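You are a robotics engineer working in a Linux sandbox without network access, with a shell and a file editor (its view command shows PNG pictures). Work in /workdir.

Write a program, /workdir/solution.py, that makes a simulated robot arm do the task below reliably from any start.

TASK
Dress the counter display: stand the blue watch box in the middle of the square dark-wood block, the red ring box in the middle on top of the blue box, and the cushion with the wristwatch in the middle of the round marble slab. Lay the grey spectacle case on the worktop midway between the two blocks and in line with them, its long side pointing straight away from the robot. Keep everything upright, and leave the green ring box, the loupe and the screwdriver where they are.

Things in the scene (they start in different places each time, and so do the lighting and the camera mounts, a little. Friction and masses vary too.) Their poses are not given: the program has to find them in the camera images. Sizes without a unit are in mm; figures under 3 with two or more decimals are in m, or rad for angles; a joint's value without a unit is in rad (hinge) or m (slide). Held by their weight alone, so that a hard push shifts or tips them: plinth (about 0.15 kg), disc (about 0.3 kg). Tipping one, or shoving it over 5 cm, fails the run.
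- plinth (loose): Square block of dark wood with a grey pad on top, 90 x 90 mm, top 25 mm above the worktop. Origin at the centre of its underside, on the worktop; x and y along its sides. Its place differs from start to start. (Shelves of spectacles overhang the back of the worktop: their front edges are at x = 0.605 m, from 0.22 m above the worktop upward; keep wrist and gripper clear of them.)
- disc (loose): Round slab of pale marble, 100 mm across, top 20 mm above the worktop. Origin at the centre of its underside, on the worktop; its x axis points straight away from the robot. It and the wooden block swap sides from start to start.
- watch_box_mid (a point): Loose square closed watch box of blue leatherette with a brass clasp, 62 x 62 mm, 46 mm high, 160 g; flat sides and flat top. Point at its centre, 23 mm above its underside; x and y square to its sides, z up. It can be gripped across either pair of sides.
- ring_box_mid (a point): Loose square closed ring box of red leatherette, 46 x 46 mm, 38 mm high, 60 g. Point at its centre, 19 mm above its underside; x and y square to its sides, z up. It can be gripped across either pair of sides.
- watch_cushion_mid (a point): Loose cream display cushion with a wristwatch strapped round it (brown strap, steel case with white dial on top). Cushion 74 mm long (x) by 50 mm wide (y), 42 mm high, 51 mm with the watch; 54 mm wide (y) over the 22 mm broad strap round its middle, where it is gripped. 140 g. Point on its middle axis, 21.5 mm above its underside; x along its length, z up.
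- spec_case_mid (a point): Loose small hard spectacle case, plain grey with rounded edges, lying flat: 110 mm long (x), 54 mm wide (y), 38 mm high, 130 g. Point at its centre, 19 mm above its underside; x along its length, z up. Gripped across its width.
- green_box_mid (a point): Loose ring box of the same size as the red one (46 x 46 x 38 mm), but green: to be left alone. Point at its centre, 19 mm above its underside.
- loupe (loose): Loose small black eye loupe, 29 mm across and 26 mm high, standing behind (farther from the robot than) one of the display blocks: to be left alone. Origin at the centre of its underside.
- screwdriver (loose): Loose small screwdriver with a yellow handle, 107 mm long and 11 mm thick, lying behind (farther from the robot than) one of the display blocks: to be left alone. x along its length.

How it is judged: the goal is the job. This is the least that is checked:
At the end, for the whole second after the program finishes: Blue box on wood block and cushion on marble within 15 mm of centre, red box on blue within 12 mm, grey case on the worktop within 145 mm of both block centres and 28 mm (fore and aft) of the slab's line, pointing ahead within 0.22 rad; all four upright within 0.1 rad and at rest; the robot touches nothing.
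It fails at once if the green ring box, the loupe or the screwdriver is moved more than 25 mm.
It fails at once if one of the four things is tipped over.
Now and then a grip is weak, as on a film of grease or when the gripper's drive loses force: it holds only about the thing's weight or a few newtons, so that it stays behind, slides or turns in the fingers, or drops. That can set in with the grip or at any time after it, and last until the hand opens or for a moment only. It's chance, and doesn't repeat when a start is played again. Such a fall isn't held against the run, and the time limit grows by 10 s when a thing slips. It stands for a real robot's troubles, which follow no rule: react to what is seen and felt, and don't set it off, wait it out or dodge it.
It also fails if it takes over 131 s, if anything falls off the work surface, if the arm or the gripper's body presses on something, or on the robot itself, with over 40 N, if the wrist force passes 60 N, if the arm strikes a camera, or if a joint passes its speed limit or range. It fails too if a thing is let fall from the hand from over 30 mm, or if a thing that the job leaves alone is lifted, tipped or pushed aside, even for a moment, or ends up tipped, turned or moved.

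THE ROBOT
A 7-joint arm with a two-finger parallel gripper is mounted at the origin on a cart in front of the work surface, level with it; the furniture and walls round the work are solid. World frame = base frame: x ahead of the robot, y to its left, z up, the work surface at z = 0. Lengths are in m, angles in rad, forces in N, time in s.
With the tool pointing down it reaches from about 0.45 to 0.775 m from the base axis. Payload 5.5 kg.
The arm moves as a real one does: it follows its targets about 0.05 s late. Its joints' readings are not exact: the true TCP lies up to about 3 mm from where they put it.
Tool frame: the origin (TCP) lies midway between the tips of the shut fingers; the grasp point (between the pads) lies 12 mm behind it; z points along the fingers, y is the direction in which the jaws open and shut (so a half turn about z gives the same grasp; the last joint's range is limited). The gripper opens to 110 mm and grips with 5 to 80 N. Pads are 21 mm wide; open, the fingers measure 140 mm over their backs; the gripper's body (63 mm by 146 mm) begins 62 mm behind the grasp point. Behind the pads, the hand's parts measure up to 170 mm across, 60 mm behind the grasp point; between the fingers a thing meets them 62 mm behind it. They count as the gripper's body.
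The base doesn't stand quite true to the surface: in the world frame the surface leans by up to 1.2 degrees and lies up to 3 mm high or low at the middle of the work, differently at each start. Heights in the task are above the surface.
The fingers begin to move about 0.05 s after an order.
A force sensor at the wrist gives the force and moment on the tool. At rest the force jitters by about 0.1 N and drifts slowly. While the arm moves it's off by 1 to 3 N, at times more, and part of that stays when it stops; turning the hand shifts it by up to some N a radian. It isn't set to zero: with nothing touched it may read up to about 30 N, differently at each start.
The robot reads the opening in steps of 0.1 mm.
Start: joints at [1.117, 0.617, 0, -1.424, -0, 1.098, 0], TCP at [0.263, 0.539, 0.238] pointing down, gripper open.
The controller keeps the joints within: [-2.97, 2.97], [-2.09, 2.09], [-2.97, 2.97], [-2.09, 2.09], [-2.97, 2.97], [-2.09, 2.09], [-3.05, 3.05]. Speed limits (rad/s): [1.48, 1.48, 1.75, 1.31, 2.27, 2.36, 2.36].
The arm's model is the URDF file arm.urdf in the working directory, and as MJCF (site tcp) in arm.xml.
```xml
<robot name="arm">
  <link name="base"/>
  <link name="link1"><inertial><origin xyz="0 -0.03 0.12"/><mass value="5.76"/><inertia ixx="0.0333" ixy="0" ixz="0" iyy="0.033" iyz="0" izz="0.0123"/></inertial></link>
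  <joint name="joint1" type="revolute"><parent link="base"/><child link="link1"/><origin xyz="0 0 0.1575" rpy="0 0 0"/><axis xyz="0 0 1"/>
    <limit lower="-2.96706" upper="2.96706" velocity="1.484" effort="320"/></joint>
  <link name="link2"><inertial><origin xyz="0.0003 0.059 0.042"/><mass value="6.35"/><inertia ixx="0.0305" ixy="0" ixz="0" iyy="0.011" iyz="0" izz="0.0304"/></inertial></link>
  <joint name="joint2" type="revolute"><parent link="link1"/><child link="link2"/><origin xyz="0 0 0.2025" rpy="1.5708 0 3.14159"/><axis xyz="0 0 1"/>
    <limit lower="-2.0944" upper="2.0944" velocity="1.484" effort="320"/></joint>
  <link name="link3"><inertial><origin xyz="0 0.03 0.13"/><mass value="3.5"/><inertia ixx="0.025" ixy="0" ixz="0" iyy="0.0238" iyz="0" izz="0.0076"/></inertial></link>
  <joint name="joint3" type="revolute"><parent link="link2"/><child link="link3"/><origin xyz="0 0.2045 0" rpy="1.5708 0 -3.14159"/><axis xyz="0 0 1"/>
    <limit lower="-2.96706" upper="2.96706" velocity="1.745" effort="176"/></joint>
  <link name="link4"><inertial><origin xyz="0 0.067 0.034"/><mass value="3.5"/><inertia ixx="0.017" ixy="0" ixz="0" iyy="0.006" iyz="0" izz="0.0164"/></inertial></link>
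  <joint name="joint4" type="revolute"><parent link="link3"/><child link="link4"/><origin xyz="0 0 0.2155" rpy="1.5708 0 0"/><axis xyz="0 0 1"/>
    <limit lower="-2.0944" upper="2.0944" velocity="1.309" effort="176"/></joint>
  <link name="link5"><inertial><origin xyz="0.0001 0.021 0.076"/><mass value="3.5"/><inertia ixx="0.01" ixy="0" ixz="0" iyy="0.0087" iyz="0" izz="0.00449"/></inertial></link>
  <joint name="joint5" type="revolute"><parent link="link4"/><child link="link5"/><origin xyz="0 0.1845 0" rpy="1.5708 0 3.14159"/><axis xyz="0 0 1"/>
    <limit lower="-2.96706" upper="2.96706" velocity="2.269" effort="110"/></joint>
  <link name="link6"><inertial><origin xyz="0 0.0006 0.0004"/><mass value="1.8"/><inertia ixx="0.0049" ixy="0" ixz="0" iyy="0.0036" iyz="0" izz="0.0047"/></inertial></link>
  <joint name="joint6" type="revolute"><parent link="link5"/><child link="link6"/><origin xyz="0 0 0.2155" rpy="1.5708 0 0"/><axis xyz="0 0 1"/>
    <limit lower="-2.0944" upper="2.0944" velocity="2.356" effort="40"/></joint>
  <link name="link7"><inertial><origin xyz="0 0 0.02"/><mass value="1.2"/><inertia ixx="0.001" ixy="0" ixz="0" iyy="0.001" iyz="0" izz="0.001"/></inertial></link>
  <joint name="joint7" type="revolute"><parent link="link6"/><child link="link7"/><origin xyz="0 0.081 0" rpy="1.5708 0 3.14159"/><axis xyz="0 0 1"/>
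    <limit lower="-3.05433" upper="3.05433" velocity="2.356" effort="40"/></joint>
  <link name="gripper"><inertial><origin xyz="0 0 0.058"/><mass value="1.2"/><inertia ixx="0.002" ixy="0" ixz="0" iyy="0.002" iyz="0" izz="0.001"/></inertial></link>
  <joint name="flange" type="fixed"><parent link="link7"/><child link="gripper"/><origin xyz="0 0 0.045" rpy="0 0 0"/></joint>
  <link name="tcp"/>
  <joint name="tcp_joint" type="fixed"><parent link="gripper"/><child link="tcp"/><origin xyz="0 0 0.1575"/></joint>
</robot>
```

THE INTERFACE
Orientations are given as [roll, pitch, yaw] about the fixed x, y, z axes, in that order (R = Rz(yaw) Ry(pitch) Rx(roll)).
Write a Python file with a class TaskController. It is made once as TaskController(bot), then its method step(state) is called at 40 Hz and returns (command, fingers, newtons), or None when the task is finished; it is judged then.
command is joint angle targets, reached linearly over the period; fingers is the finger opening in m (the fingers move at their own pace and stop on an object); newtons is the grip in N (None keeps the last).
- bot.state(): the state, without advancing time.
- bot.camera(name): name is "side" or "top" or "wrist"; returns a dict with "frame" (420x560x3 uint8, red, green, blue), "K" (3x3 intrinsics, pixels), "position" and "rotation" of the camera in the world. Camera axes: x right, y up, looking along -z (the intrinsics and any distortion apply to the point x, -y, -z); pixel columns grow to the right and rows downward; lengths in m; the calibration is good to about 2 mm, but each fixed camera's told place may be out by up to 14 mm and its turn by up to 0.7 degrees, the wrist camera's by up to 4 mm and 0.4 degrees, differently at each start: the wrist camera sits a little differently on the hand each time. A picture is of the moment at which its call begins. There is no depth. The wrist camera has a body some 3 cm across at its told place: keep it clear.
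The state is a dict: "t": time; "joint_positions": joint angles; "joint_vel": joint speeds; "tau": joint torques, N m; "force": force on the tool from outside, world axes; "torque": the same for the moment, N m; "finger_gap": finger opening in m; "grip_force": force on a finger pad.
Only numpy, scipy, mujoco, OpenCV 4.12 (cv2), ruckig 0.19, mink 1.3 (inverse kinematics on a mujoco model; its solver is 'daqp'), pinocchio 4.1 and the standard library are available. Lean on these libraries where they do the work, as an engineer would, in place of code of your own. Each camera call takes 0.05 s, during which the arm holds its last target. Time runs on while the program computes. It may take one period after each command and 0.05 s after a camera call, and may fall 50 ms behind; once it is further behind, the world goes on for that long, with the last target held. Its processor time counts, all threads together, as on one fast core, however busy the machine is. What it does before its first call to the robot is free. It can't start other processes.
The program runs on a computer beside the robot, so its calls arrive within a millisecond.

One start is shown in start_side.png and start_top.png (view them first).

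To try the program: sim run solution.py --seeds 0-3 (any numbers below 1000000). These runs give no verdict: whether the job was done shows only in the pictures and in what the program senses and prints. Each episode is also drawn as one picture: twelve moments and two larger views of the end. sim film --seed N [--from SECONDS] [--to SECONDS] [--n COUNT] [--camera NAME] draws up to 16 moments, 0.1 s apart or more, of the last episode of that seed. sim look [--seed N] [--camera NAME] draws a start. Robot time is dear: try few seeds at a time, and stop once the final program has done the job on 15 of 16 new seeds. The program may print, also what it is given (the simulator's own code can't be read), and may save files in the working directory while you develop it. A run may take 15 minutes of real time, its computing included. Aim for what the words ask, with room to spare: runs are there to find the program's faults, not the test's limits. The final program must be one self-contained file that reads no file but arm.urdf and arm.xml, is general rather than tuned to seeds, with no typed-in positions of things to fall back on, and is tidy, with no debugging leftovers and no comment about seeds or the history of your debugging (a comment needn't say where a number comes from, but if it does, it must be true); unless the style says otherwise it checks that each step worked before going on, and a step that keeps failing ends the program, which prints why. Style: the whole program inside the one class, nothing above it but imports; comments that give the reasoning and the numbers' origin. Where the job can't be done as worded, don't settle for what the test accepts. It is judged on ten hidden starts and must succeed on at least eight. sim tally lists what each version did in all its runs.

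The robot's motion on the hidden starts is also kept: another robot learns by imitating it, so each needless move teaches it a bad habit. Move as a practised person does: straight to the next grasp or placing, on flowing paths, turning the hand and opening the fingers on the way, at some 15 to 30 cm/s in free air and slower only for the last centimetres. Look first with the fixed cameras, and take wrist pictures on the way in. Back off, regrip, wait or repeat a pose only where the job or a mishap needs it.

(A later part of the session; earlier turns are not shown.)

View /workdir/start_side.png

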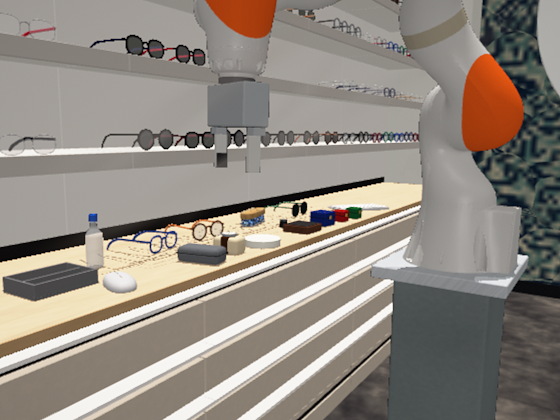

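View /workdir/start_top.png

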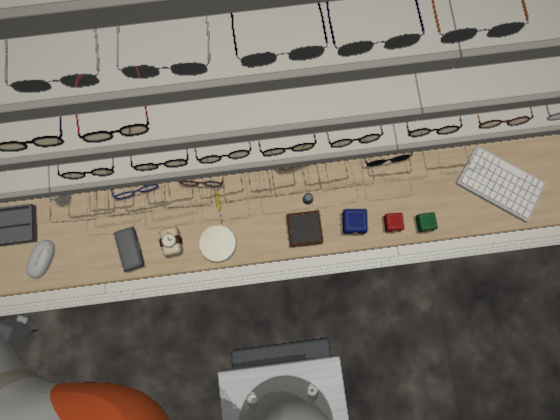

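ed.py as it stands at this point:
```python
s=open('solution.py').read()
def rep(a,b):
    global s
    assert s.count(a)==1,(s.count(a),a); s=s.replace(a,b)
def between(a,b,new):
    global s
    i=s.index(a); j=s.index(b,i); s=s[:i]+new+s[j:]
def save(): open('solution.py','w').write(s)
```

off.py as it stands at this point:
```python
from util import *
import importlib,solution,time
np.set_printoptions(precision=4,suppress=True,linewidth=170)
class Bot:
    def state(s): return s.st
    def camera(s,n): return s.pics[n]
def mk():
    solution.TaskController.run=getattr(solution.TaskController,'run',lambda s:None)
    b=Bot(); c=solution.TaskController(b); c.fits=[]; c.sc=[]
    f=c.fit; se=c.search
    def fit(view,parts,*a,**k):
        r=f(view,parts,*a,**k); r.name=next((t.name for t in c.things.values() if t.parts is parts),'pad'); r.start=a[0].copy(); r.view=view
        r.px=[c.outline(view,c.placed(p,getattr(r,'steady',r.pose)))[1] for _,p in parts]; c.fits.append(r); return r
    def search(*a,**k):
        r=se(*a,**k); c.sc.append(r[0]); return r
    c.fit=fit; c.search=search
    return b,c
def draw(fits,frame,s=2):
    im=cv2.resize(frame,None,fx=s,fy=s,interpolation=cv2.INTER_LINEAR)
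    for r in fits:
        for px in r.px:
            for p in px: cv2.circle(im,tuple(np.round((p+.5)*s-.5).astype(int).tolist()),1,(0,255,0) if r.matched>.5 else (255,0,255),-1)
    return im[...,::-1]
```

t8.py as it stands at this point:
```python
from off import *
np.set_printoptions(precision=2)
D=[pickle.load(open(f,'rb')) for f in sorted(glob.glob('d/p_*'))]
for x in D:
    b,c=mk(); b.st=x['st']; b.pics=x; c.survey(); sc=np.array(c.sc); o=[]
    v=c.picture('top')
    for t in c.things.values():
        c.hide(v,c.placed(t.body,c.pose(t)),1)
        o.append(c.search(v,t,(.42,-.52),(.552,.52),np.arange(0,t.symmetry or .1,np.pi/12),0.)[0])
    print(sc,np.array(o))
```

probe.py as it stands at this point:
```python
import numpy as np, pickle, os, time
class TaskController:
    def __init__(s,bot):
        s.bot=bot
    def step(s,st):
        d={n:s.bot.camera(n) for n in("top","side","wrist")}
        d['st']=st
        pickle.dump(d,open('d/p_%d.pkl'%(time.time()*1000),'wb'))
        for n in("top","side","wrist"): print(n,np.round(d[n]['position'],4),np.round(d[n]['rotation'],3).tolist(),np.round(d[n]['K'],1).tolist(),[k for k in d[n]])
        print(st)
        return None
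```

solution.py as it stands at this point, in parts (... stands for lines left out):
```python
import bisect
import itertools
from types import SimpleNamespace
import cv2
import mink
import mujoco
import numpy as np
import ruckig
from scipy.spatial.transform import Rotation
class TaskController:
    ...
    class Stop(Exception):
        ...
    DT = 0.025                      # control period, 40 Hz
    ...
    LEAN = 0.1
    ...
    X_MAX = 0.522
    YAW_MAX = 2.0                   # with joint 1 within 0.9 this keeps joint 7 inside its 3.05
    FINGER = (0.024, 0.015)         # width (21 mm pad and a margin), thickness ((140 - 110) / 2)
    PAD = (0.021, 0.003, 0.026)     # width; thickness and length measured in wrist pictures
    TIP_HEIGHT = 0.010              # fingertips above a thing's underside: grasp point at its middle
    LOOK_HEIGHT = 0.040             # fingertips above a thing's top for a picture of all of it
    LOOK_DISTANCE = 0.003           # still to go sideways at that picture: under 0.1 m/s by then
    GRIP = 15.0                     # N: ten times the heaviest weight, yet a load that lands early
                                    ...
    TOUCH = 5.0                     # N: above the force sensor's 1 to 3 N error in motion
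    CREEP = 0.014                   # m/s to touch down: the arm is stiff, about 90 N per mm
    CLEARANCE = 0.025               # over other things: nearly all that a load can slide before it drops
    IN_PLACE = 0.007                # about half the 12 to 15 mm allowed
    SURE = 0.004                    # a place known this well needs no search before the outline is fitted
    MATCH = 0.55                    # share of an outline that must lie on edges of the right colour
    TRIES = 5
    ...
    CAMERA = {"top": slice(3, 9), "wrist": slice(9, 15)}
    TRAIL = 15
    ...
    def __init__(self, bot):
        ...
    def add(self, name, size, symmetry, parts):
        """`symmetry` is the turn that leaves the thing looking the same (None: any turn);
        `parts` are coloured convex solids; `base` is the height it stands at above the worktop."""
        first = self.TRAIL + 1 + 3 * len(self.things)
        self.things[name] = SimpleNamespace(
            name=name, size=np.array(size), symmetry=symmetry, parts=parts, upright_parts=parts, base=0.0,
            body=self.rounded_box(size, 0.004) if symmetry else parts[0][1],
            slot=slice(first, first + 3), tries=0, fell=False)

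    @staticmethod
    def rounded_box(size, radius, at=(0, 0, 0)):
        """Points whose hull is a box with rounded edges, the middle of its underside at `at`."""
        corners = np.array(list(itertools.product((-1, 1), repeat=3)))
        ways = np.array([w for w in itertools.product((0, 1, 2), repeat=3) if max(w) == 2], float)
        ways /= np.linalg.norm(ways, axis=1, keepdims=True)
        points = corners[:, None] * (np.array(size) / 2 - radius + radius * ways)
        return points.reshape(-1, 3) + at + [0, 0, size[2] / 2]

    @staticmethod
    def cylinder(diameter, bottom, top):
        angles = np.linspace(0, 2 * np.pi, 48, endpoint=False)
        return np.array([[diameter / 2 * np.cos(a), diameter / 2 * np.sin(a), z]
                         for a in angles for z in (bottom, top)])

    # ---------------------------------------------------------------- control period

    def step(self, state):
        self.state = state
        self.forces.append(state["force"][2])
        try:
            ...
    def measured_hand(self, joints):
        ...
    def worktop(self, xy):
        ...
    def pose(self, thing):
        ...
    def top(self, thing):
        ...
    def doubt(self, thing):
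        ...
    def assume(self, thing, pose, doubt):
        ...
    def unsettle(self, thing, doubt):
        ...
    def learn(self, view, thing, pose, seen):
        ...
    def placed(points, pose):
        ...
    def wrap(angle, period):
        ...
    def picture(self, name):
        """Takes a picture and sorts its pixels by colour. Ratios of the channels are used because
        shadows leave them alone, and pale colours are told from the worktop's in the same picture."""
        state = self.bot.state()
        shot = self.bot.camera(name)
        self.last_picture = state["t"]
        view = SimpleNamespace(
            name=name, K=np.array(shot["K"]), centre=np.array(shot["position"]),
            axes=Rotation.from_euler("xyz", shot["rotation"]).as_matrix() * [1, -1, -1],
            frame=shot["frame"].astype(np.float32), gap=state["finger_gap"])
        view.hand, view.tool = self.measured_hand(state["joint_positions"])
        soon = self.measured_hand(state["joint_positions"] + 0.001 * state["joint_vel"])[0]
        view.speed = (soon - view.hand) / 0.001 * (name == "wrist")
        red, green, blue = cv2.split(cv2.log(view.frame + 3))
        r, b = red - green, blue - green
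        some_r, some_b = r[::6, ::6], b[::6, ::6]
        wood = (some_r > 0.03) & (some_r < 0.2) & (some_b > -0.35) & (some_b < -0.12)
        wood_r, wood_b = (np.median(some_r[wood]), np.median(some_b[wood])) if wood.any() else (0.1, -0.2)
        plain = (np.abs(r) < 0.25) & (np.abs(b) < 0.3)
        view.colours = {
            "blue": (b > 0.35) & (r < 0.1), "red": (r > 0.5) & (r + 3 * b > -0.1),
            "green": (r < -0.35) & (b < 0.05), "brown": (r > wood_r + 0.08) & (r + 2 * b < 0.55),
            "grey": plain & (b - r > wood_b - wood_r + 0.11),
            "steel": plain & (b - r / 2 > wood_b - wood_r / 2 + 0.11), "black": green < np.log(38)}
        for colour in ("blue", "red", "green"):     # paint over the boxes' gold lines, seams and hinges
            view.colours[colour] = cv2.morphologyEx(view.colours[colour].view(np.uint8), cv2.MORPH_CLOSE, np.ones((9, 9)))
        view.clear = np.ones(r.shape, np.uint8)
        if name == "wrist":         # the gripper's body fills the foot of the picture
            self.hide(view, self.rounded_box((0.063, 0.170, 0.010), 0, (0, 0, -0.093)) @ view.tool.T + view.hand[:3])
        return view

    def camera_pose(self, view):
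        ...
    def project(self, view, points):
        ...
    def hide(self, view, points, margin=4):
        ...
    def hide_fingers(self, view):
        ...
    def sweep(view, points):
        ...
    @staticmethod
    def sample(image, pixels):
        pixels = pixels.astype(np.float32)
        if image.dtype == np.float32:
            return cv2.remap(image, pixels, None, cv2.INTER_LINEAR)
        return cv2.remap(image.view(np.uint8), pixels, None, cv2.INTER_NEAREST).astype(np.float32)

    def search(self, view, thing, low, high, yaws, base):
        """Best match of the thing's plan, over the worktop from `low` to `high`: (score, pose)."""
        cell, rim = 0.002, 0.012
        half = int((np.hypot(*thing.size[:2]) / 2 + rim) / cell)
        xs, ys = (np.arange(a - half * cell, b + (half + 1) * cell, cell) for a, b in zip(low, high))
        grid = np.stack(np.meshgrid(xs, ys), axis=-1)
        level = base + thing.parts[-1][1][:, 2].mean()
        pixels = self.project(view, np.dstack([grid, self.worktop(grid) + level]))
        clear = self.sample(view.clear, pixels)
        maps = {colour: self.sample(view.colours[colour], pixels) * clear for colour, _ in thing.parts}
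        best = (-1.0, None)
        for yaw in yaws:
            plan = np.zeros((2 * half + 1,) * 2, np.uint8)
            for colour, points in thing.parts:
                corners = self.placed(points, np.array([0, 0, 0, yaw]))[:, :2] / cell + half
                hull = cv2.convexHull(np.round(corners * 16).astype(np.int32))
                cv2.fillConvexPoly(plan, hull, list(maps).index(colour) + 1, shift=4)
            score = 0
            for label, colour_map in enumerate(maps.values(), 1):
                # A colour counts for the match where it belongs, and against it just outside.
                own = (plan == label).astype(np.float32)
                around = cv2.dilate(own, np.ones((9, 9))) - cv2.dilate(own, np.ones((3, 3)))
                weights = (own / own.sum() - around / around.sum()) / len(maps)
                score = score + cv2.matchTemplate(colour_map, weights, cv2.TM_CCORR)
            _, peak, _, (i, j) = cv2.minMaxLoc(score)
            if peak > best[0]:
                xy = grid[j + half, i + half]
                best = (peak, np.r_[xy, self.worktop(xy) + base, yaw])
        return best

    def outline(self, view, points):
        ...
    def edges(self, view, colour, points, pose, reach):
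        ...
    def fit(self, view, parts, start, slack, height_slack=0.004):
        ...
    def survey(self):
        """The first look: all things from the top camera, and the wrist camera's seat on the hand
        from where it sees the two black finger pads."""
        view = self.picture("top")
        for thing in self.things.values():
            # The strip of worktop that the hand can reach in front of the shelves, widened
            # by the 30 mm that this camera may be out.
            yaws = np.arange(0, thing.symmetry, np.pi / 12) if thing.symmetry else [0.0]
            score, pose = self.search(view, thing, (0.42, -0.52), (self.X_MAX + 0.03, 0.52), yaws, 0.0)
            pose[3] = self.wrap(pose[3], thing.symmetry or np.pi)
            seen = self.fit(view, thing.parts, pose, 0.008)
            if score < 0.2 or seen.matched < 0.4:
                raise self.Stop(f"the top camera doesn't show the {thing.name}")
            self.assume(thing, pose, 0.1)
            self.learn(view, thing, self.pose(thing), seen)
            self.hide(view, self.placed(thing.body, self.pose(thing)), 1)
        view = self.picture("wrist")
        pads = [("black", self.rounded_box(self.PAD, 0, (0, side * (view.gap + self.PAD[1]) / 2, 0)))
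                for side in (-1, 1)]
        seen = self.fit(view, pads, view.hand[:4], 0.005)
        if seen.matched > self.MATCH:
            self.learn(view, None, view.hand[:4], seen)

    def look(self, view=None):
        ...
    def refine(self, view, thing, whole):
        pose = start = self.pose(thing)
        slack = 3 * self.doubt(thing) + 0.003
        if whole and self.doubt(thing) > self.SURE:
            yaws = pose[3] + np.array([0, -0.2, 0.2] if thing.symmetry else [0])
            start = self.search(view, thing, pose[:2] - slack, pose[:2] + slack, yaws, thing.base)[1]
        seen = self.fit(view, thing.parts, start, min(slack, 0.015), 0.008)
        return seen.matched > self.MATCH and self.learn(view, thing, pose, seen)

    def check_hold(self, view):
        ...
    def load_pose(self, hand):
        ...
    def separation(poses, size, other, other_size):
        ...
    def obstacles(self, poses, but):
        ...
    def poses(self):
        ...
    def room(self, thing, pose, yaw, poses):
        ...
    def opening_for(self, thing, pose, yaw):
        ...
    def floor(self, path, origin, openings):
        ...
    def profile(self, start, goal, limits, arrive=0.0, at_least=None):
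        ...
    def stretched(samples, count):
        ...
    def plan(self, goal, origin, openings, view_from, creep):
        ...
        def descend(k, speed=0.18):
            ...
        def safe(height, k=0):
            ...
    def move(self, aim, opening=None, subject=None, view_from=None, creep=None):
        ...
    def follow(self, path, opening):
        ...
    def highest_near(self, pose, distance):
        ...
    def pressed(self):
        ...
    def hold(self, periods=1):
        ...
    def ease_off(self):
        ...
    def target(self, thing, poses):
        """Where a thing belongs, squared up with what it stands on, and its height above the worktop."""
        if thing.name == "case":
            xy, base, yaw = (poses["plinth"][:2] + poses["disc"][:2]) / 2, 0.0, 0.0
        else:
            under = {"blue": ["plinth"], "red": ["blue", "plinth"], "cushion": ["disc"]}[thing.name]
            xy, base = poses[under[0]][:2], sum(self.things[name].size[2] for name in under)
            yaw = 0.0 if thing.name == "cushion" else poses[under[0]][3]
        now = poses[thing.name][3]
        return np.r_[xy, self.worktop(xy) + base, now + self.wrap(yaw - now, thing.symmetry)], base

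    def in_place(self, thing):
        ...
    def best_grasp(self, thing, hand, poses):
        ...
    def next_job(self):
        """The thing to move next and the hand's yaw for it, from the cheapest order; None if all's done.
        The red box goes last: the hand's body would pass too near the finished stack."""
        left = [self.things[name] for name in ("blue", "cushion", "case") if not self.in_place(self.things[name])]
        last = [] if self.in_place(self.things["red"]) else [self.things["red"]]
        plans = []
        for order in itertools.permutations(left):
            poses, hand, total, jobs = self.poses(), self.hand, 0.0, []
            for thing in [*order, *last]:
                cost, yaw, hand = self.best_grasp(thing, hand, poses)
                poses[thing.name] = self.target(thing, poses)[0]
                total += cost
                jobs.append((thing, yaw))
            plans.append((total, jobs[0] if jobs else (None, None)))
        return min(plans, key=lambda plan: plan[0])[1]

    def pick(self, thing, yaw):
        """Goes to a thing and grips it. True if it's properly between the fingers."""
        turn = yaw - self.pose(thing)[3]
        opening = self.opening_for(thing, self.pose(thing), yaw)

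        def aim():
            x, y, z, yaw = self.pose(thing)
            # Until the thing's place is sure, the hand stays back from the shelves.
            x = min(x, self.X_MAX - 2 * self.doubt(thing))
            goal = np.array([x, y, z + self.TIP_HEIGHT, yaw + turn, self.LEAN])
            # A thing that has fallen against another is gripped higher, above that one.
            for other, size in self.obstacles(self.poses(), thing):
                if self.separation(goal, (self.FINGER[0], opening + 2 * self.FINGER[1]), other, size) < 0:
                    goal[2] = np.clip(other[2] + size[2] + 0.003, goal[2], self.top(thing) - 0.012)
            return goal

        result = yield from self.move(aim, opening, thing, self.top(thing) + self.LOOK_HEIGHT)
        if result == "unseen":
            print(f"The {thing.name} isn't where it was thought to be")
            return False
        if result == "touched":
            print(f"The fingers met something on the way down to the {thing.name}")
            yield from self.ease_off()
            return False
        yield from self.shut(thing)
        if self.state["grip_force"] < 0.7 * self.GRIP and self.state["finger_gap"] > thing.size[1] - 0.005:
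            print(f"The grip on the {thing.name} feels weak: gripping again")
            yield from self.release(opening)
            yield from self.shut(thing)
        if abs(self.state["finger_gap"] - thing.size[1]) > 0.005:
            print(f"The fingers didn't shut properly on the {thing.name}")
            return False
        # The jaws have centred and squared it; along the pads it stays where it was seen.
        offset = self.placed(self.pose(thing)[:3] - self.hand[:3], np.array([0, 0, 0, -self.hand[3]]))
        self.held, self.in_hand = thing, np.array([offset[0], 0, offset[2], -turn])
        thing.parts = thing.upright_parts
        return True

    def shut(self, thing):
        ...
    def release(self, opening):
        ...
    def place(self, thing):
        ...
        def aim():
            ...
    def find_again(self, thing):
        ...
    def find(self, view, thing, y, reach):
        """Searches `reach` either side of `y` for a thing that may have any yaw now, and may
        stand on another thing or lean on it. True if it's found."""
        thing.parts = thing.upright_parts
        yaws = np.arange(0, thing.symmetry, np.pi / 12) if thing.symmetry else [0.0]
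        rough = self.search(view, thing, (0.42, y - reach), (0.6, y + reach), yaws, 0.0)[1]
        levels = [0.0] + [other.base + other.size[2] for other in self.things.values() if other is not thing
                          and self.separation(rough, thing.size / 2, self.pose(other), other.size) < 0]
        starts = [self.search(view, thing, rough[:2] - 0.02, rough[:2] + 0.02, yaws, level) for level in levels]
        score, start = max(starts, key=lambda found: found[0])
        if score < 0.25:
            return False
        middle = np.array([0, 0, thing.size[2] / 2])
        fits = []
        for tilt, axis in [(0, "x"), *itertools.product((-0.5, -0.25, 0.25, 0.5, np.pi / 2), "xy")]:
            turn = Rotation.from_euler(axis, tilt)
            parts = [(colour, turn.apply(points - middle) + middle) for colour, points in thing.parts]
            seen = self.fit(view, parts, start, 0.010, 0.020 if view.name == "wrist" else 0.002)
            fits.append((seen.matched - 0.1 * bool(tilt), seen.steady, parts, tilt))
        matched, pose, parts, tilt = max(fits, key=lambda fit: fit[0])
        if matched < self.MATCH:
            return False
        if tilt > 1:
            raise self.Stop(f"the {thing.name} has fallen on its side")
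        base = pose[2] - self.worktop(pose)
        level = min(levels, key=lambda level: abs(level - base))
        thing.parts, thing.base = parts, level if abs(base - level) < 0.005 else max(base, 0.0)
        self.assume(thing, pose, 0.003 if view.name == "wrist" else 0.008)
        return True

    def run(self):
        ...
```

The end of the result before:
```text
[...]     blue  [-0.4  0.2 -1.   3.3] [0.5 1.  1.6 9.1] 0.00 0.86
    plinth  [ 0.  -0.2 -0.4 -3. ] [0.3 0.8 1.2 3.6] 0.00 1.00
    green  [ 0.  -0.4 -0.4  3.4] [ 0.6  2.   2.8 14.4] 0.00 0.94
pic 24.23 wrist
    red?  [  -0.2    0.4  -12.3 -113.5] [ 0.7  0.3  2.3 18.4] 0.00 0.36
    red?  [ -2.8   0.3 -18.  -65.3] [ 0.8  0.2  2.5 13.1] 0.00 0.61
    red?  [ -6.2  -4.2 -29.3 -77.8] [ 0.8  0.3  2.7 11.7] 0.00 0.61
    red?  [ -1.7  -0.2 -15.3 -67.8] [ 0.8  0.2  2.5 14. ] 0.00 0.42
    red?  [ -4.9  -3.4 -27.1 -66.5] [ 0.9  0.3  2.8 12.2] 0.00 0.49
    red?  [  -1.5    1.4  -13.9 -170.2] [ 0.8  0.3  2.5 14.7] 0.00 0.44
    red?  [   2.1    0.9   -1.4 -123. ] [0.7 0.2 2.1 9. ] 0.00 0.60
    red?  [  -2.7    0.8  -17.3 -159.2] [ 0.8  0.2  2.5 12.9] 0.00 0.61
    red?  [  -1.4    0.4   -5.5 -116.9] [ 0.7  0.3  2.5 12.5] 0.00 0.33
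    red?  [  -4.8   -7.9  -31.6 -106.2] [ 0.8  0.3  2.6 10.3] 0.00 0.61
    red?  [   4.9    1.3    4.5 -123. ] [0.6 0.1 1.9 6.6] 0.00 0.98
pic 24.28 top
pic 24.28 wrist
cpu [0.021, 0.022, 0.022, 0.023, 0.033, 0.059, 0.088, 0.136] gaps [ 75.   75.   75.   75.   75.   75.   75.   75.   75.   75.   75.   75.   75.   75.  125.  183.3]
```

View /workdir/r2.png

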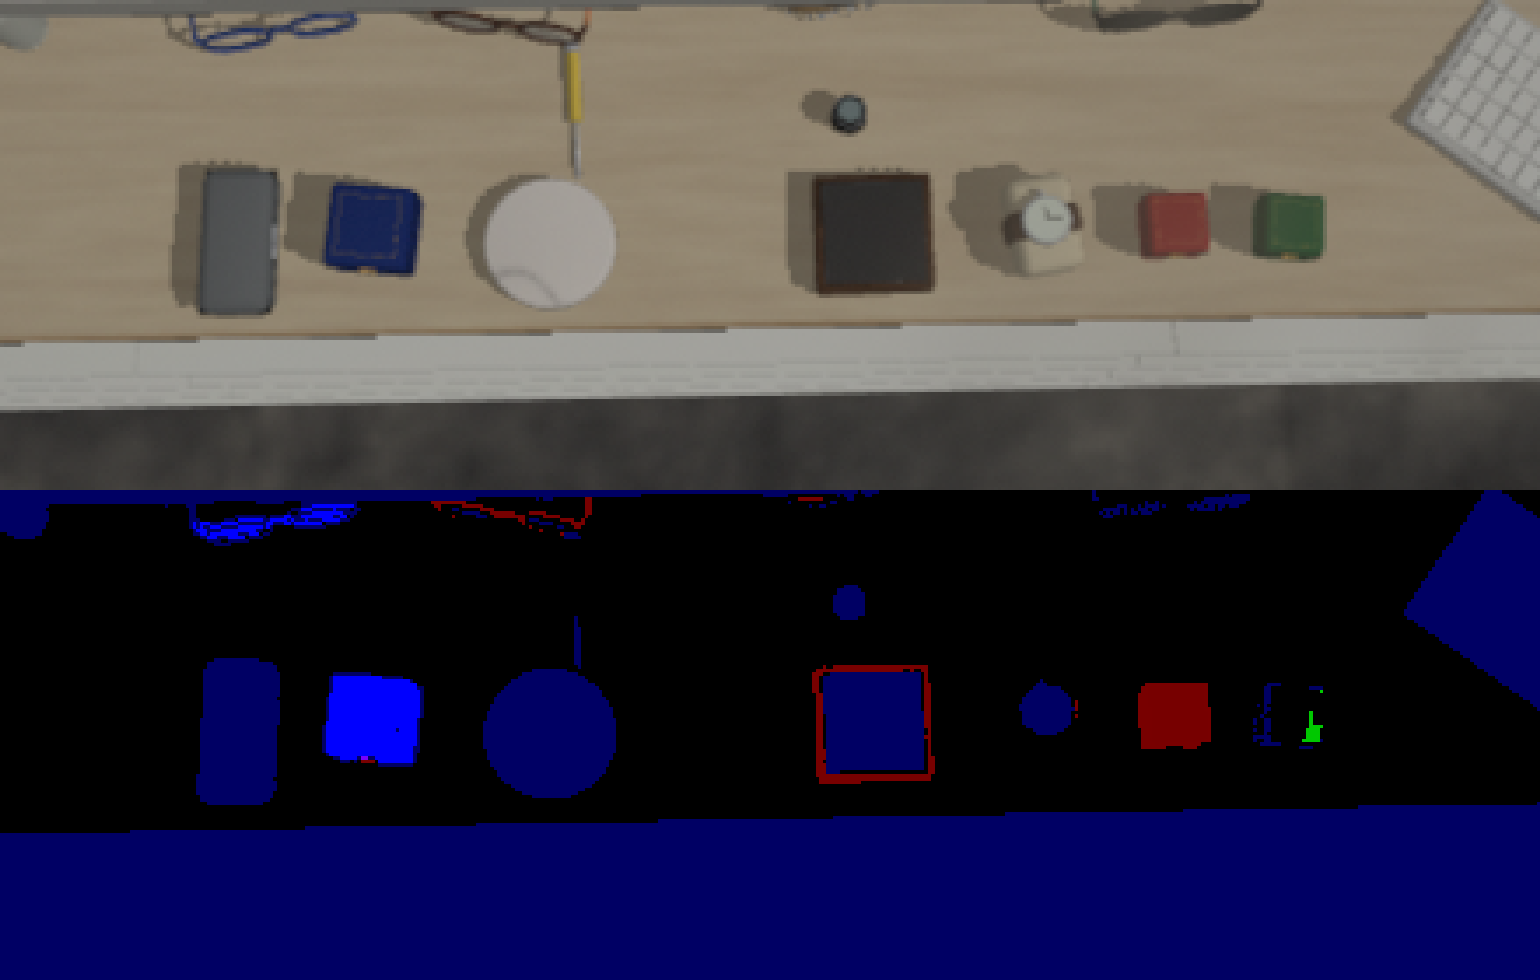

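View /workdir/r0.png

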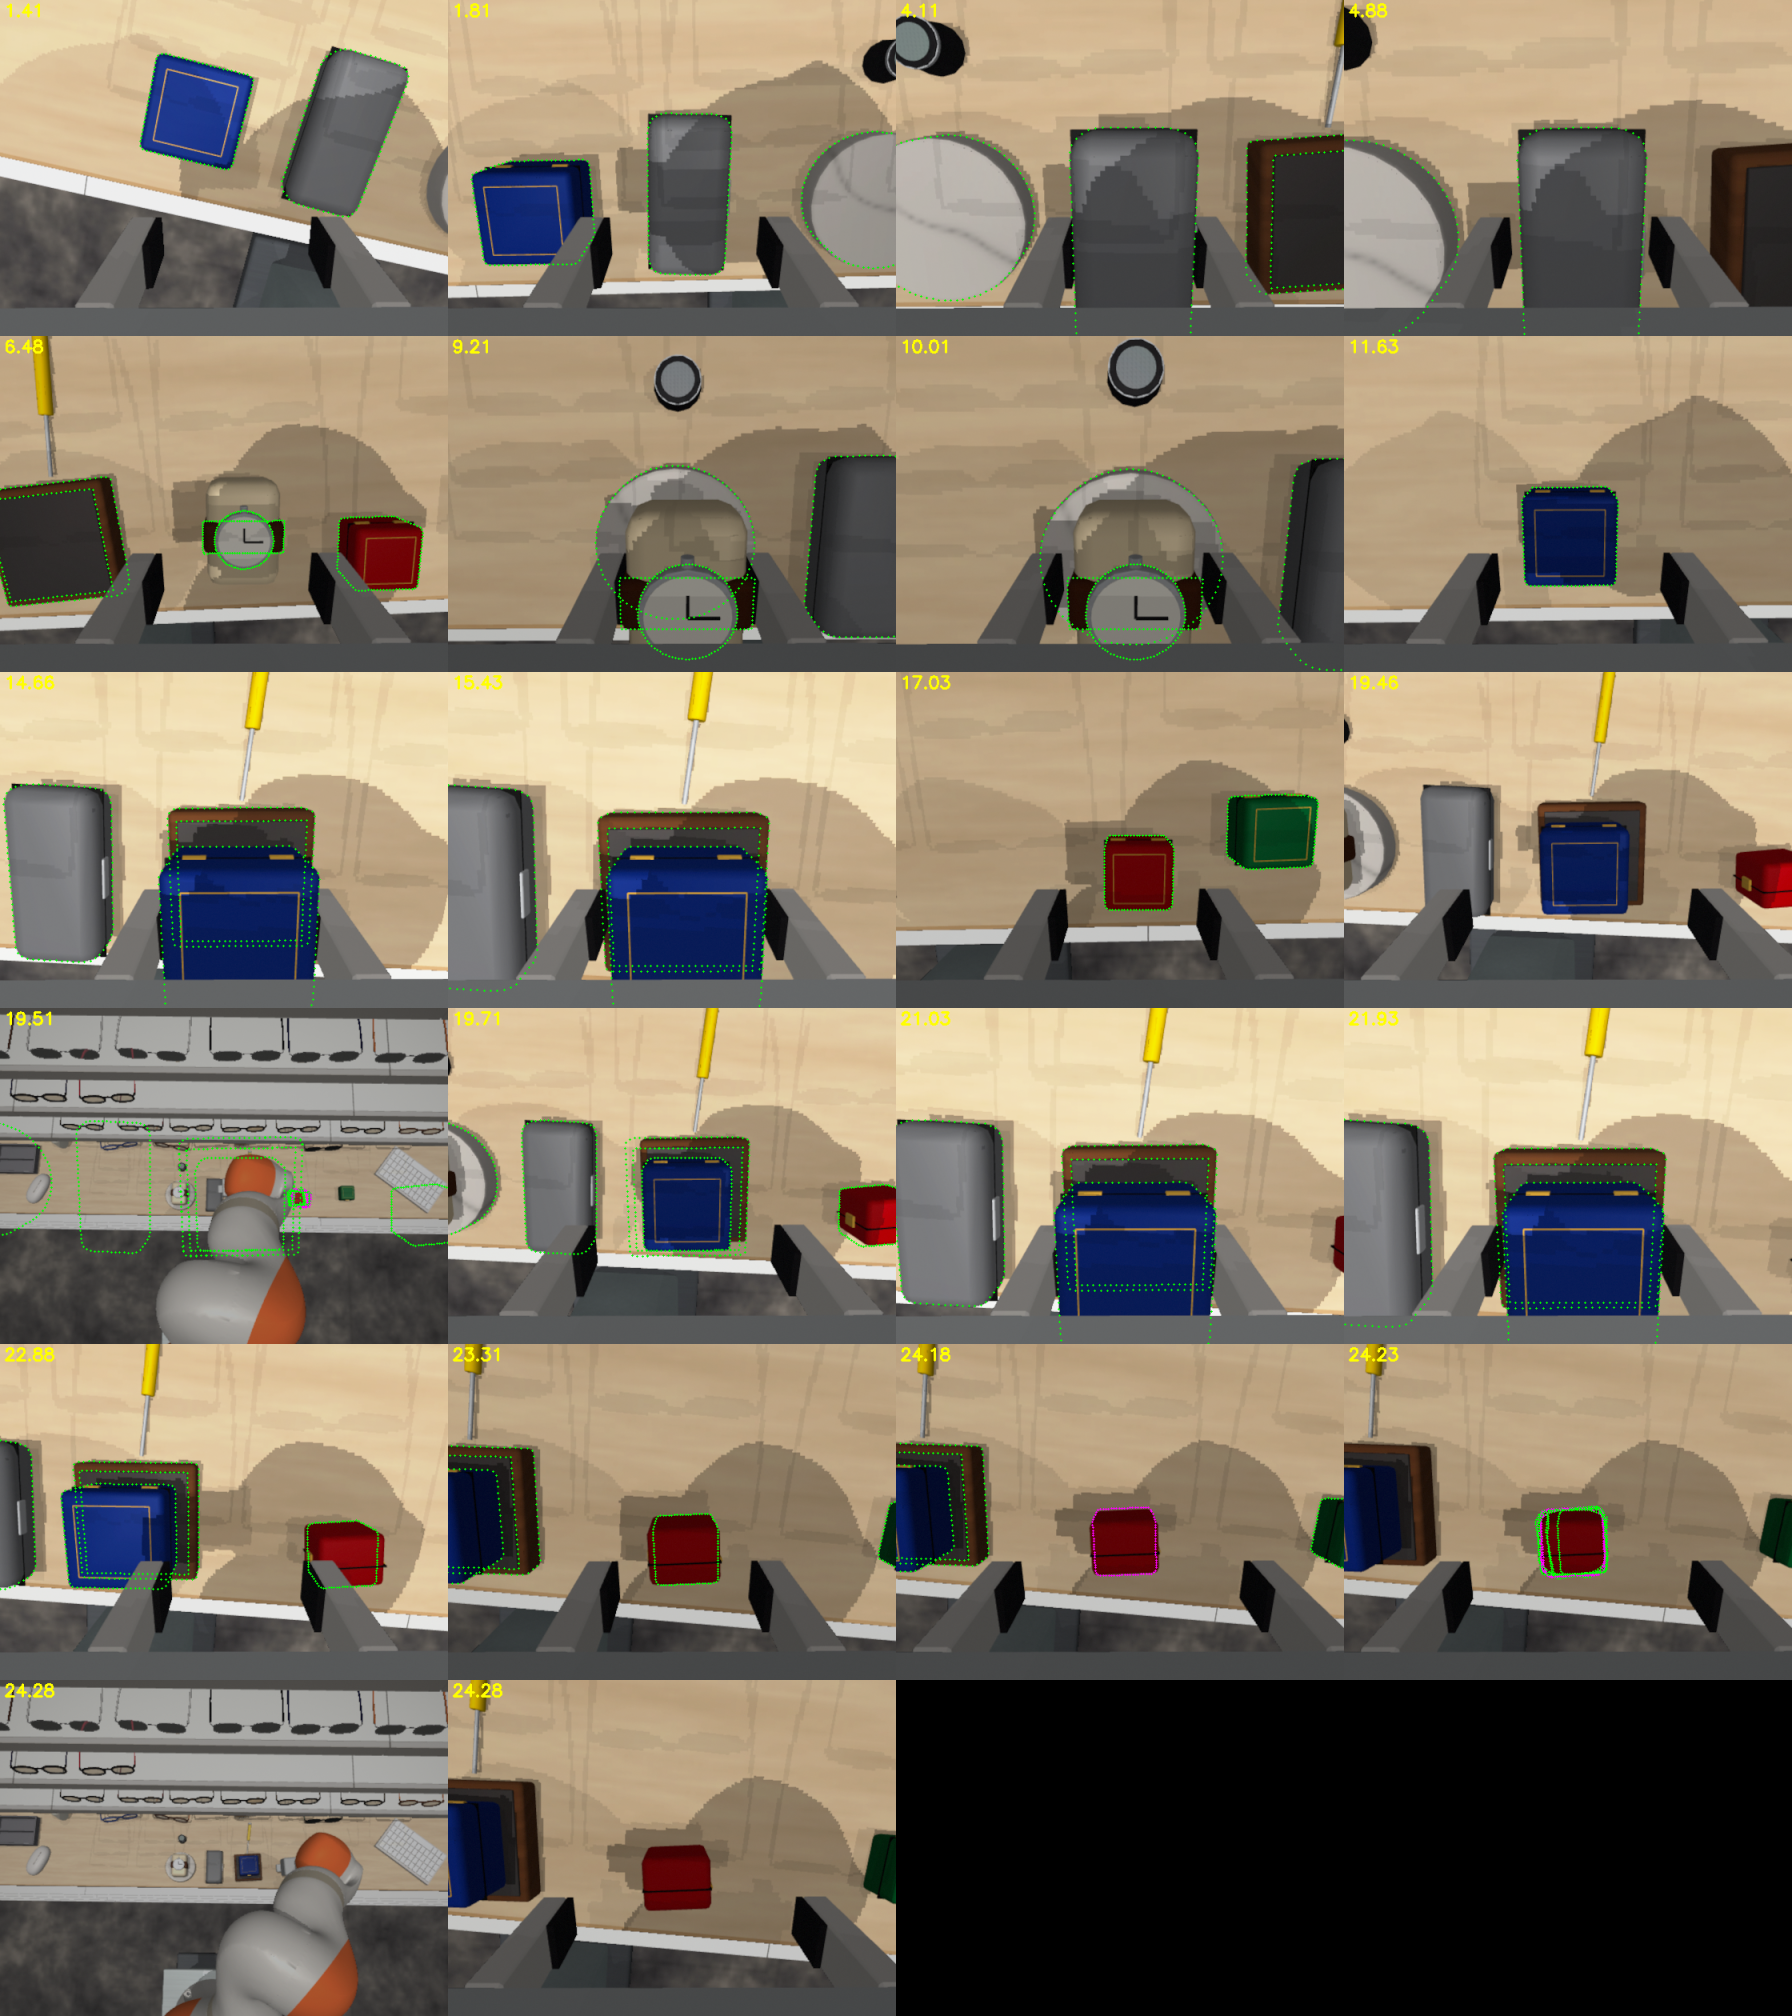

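```bash
cd /workdir; python - <<'E'
from ed import *
between("        plain = (np.abs(r)","        for colour in (\"blue\", \"red\", \"green\"):",'''        plain = (np.abs(r) < 0.25) & (np.abs(b) < 0.3)
        # Glare was seen to wash the boxes' ratios out to 0.3 to 0.6, so their limits lie well
        # below that. Near black the ratios are noise, so the channels must differ outright too.
        raw_red, raw_green, raw_blue = cv2.split(view.frame)
        view.colours = {
            "blue": (b > 0.2) & (r < 0.1) & (raw_blue > raw_green + 8),
            "red": (r > 0.33) & (r + 3 * b > -0.05) & (raw_red > raw_green + 15),
            "green": (r < -0.12) & (b < -0.1) & (raw_green > raw_red + 6),
            "brown": (r > wood_r + 0.06) & (r + 2 * b < 0.55),
            "grey": plain & (b - r > wood_b - wood_r + 0.11),
            "steel": plain & (b - r / 2 > wood_b - wood_r / 2 + 0.11),
            "black": raw_green < 35}
''')
rep("            yaws = pose[3] + np.array([0, -0.2, 0.2] if thing.symmetry else [0])\n",
"            yaws = pose[3] + np.array([0, -0.2, 0.2])\n            if self.cov[thing.slot, thing.slot][2, 2] > 0.15 ** 2:\n                yaws = pose[3] + self.all_yaws(thing)\n")
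rep('''    def search(self''','''    @staticmethod
    def all_yaws(thing):
        """Every 15 degrees that the thing's symmetry leaves distinct, the least turned first."""
        steps = round(thing.symmetry / (np.pi / 12)) if thing.symmetry else 1
        return np.pi / 12 * np.array(sorted(range(-(steps // 2), (steps + 1) // 2), key=abs))

    def search(self''')
rep("            if peak > best[0]:","            if peak > best[0] + 0.005:")
rep("            yaws = np.arange(0, thing.symmetry, np.pi / 12) if thing.symmetry else [0.0]\n            score, pose = self.search(view, thing, (0.42, -0.52), (self.X_MAX + 0.03, 0.52), yaws, 0.0)\n            pose[3] = self.wrap(pose[3], thing.symmetry or np.pi)\n",
"            score, pose = self.search(view, thing, (0.42, -0.52), (self.X_MAX + 0.03, 0.52), self.all_yaws(thing), 0.0)\n")
rep("        yaws = np.arange(0, thing.symmetry, np.pi / 12) if thing.symmetry else [0.0]\n","        yaws = self.all_yaws(thing)\n")
rep('''            xy, base, yaw = (poses["plinth"][:2] + poses["disc"][:2]) / 2, 0.0, 0.0
''','''            xy, base, yaw = (poses["plinth"][:2] + poses["disc"][:2]) / 2, 0.0, 0.0
        elif thing.name == "red" and np.linalg.norm(poses["blue"][:2] - poses["plinth"][:2]) > self.IN_PLACE:
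            xy, base, yaw = thing.home[:2], 0.0, thing.home[3]      # it waits until the blue box is right
''')
rep('''        last = [] if self.in_place(self.things["red"]) else [self.things["red"]]
''','''        last = [] if self.in_place(self.things["red"]) else [self.things["red"]]
        # Whatever has fallen onto something else is in the way, so it goes first.
        if perched := [thing for thing in left + last if thing.base > 0.005]:
            left, last = [max(perched, key=self.top)], []
''')
rep("            self.hide(view, self.placed(thing.body, self.pose(thing)), 1)\n","            self.hide(view, self.placed(thing.body, self.pose(thing)), 1)\n")
rep("        thing.parts = thing.upright_parts\n        return True","        thing.parts = thing.upright_parts\n        if thing.home is None:\n            thing.home = self.pose(thing)\n        return True")
rep("tries=0, fell=False)","home=None, tries=0, fell=False)")
rep('''            xy, base, yaw = thing.home[:2], 0.0, thing.home[3]      # it waits until the blue box is right
''','''            home = poses["red"] if thing.home is None else thing.home   # it waits until the blue box is right
            xy, base, yaw = home[:2], 0.0, home[3]
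''')
rep('''        last = [] if self.in_place(self.things["red"]) else [self.things["red"]]
''','''        last = [self.things["red"]] if left or not self.in_place(self.things["red"]) else []
''')
rep("if thing.base > 0.005]:","if thing.base > 0.005 and not self.in_place(thing)]:")
save()
E
sed -i '/for n in("top","side","wrist"): print/d;/print(st)/d;s/for n in("top","side","wrist")}/for n in("top","wrist")}/' probe.py; sim run probe.py --seeds 17-56 >/dev/null; cat > t8.py <<'E'
from off import *
np.set_printoptions(precision=2)
D=[pickle.load(open(f,'rb')) for f in sorted(glob.glob('d/p_*'))]; S=[];M=[];W=[];Y=[];tiles=[]
for i,x in enumerate(D):
    b,c=mk(); b.st=x['st']; b.pics=x
    try: c.survey()
    except Exception as e: print(i,repr(e)); continue
    S.append(c.sc);M.append([f.matched for f in c.fits]);W.append(c.mean[9:15]*1e3);Y.append([c.pose(t) for t in c.things.values()])
    v=c.picture('top'); tiles.append((min(c.sc),i,np.vstack([draw(c.fits[:7],x['top']['frame'])[380:560,160:960], cv2.resize(np.dstack([v.colours['blue']*255+v.colours['grey']*100,v.colours['green']*200+v.colours['steel']*50,np.maximum(v.colours['red']*255,v.colours['brown']*140)]).astype('u1'),None,fx=2,fy=2)[380:560,160:960]])))
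    if c.cov[c.things['cushion'].slot,c.things['cushion'].slot][2,2]>.01: print(i,'yaw doubt',c.pose(c.things['cushion']))
print(len(S),np.sort(S,0)[:4],np.sort(M,0)[:4],np.min(W,0),np.max(W,0),np.min(Y,0),np.max(Y,0),sep='\n')
tiles.sort(key=lambda t:t[0]); T=[t[2] for t in tiles[:8]]; print([t[:2] for t in tiles[:8]])
cv2.imwrite('r2.png',np.hstack([np.vstack(T[:4]),np.vstack(T[4:])]))
E
python t8.py
```

View /workdir/r2.png

```text
56
[[0.67 0.97 0.88 0.88 0.87 0.87 0.54]
 [0.67 0.97 0.88 0.9  0.87 0.87 0.62]
 [0.67 0.97 0.89 0.9  0.89 0.88 0.64]
 [0.68 0.98 0.9  0.91 0.89 0.88 0.64]]
[[0.98 0.9  0.76 0.83 0.75 0.9  0.87 1.  ]
 [1.   0.92 0.84 0.96 0.78 0.95 0.87 1.  ]
 [1.   0.95 0.84 0.96 0.79 0.95 0.87 1.  ]
 [1.   0.95 0.91 1.   0.83 0.95 0.87 1.  ]]
[-1.1  -2.88 -3.43 -1.42 -0.44 -0.42]
[5.04 3.54 3.48 1.18 1.95 0.08]
[[ 0.46 -0.14 -0.   -0.2 ]
 [ 0.46 -0.14 -0.   -0.19]
 [ 0.47 -0.26 -0.   -0.23]
 [ 0.45 -0.46 -0.   -0.12]
 [ 0.46 -0.46 -0.   -0.14]
 [ 0.47 -0.27 -0.   -0.2 ]
 [ 0.47 -0.27 -0.   -0.34]]
[[ 0.5   0.14  0.    0.2 ]
 [ 0.51  0.15  0.    0.16]
 [ 0.52  0.38  0.    0.25]
 [ 0.51 -0.33  0.    0.12]
 [ 0.51 -0.33  0.    0.12]
 [ 0.51  0.37  0.    0.19]
 [ 0.51  0.38  0.    0.29]]
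[(0.5449899435043335, 16), (0.6233692169189453, 3), (0.6380215287208557, 51), (0.6407008171081543, 34), (0.6648310422897339, 53), (0.6664400696754456, 36), (0.6731045246124268, 6), (0.6731632947921753, 25)]
```

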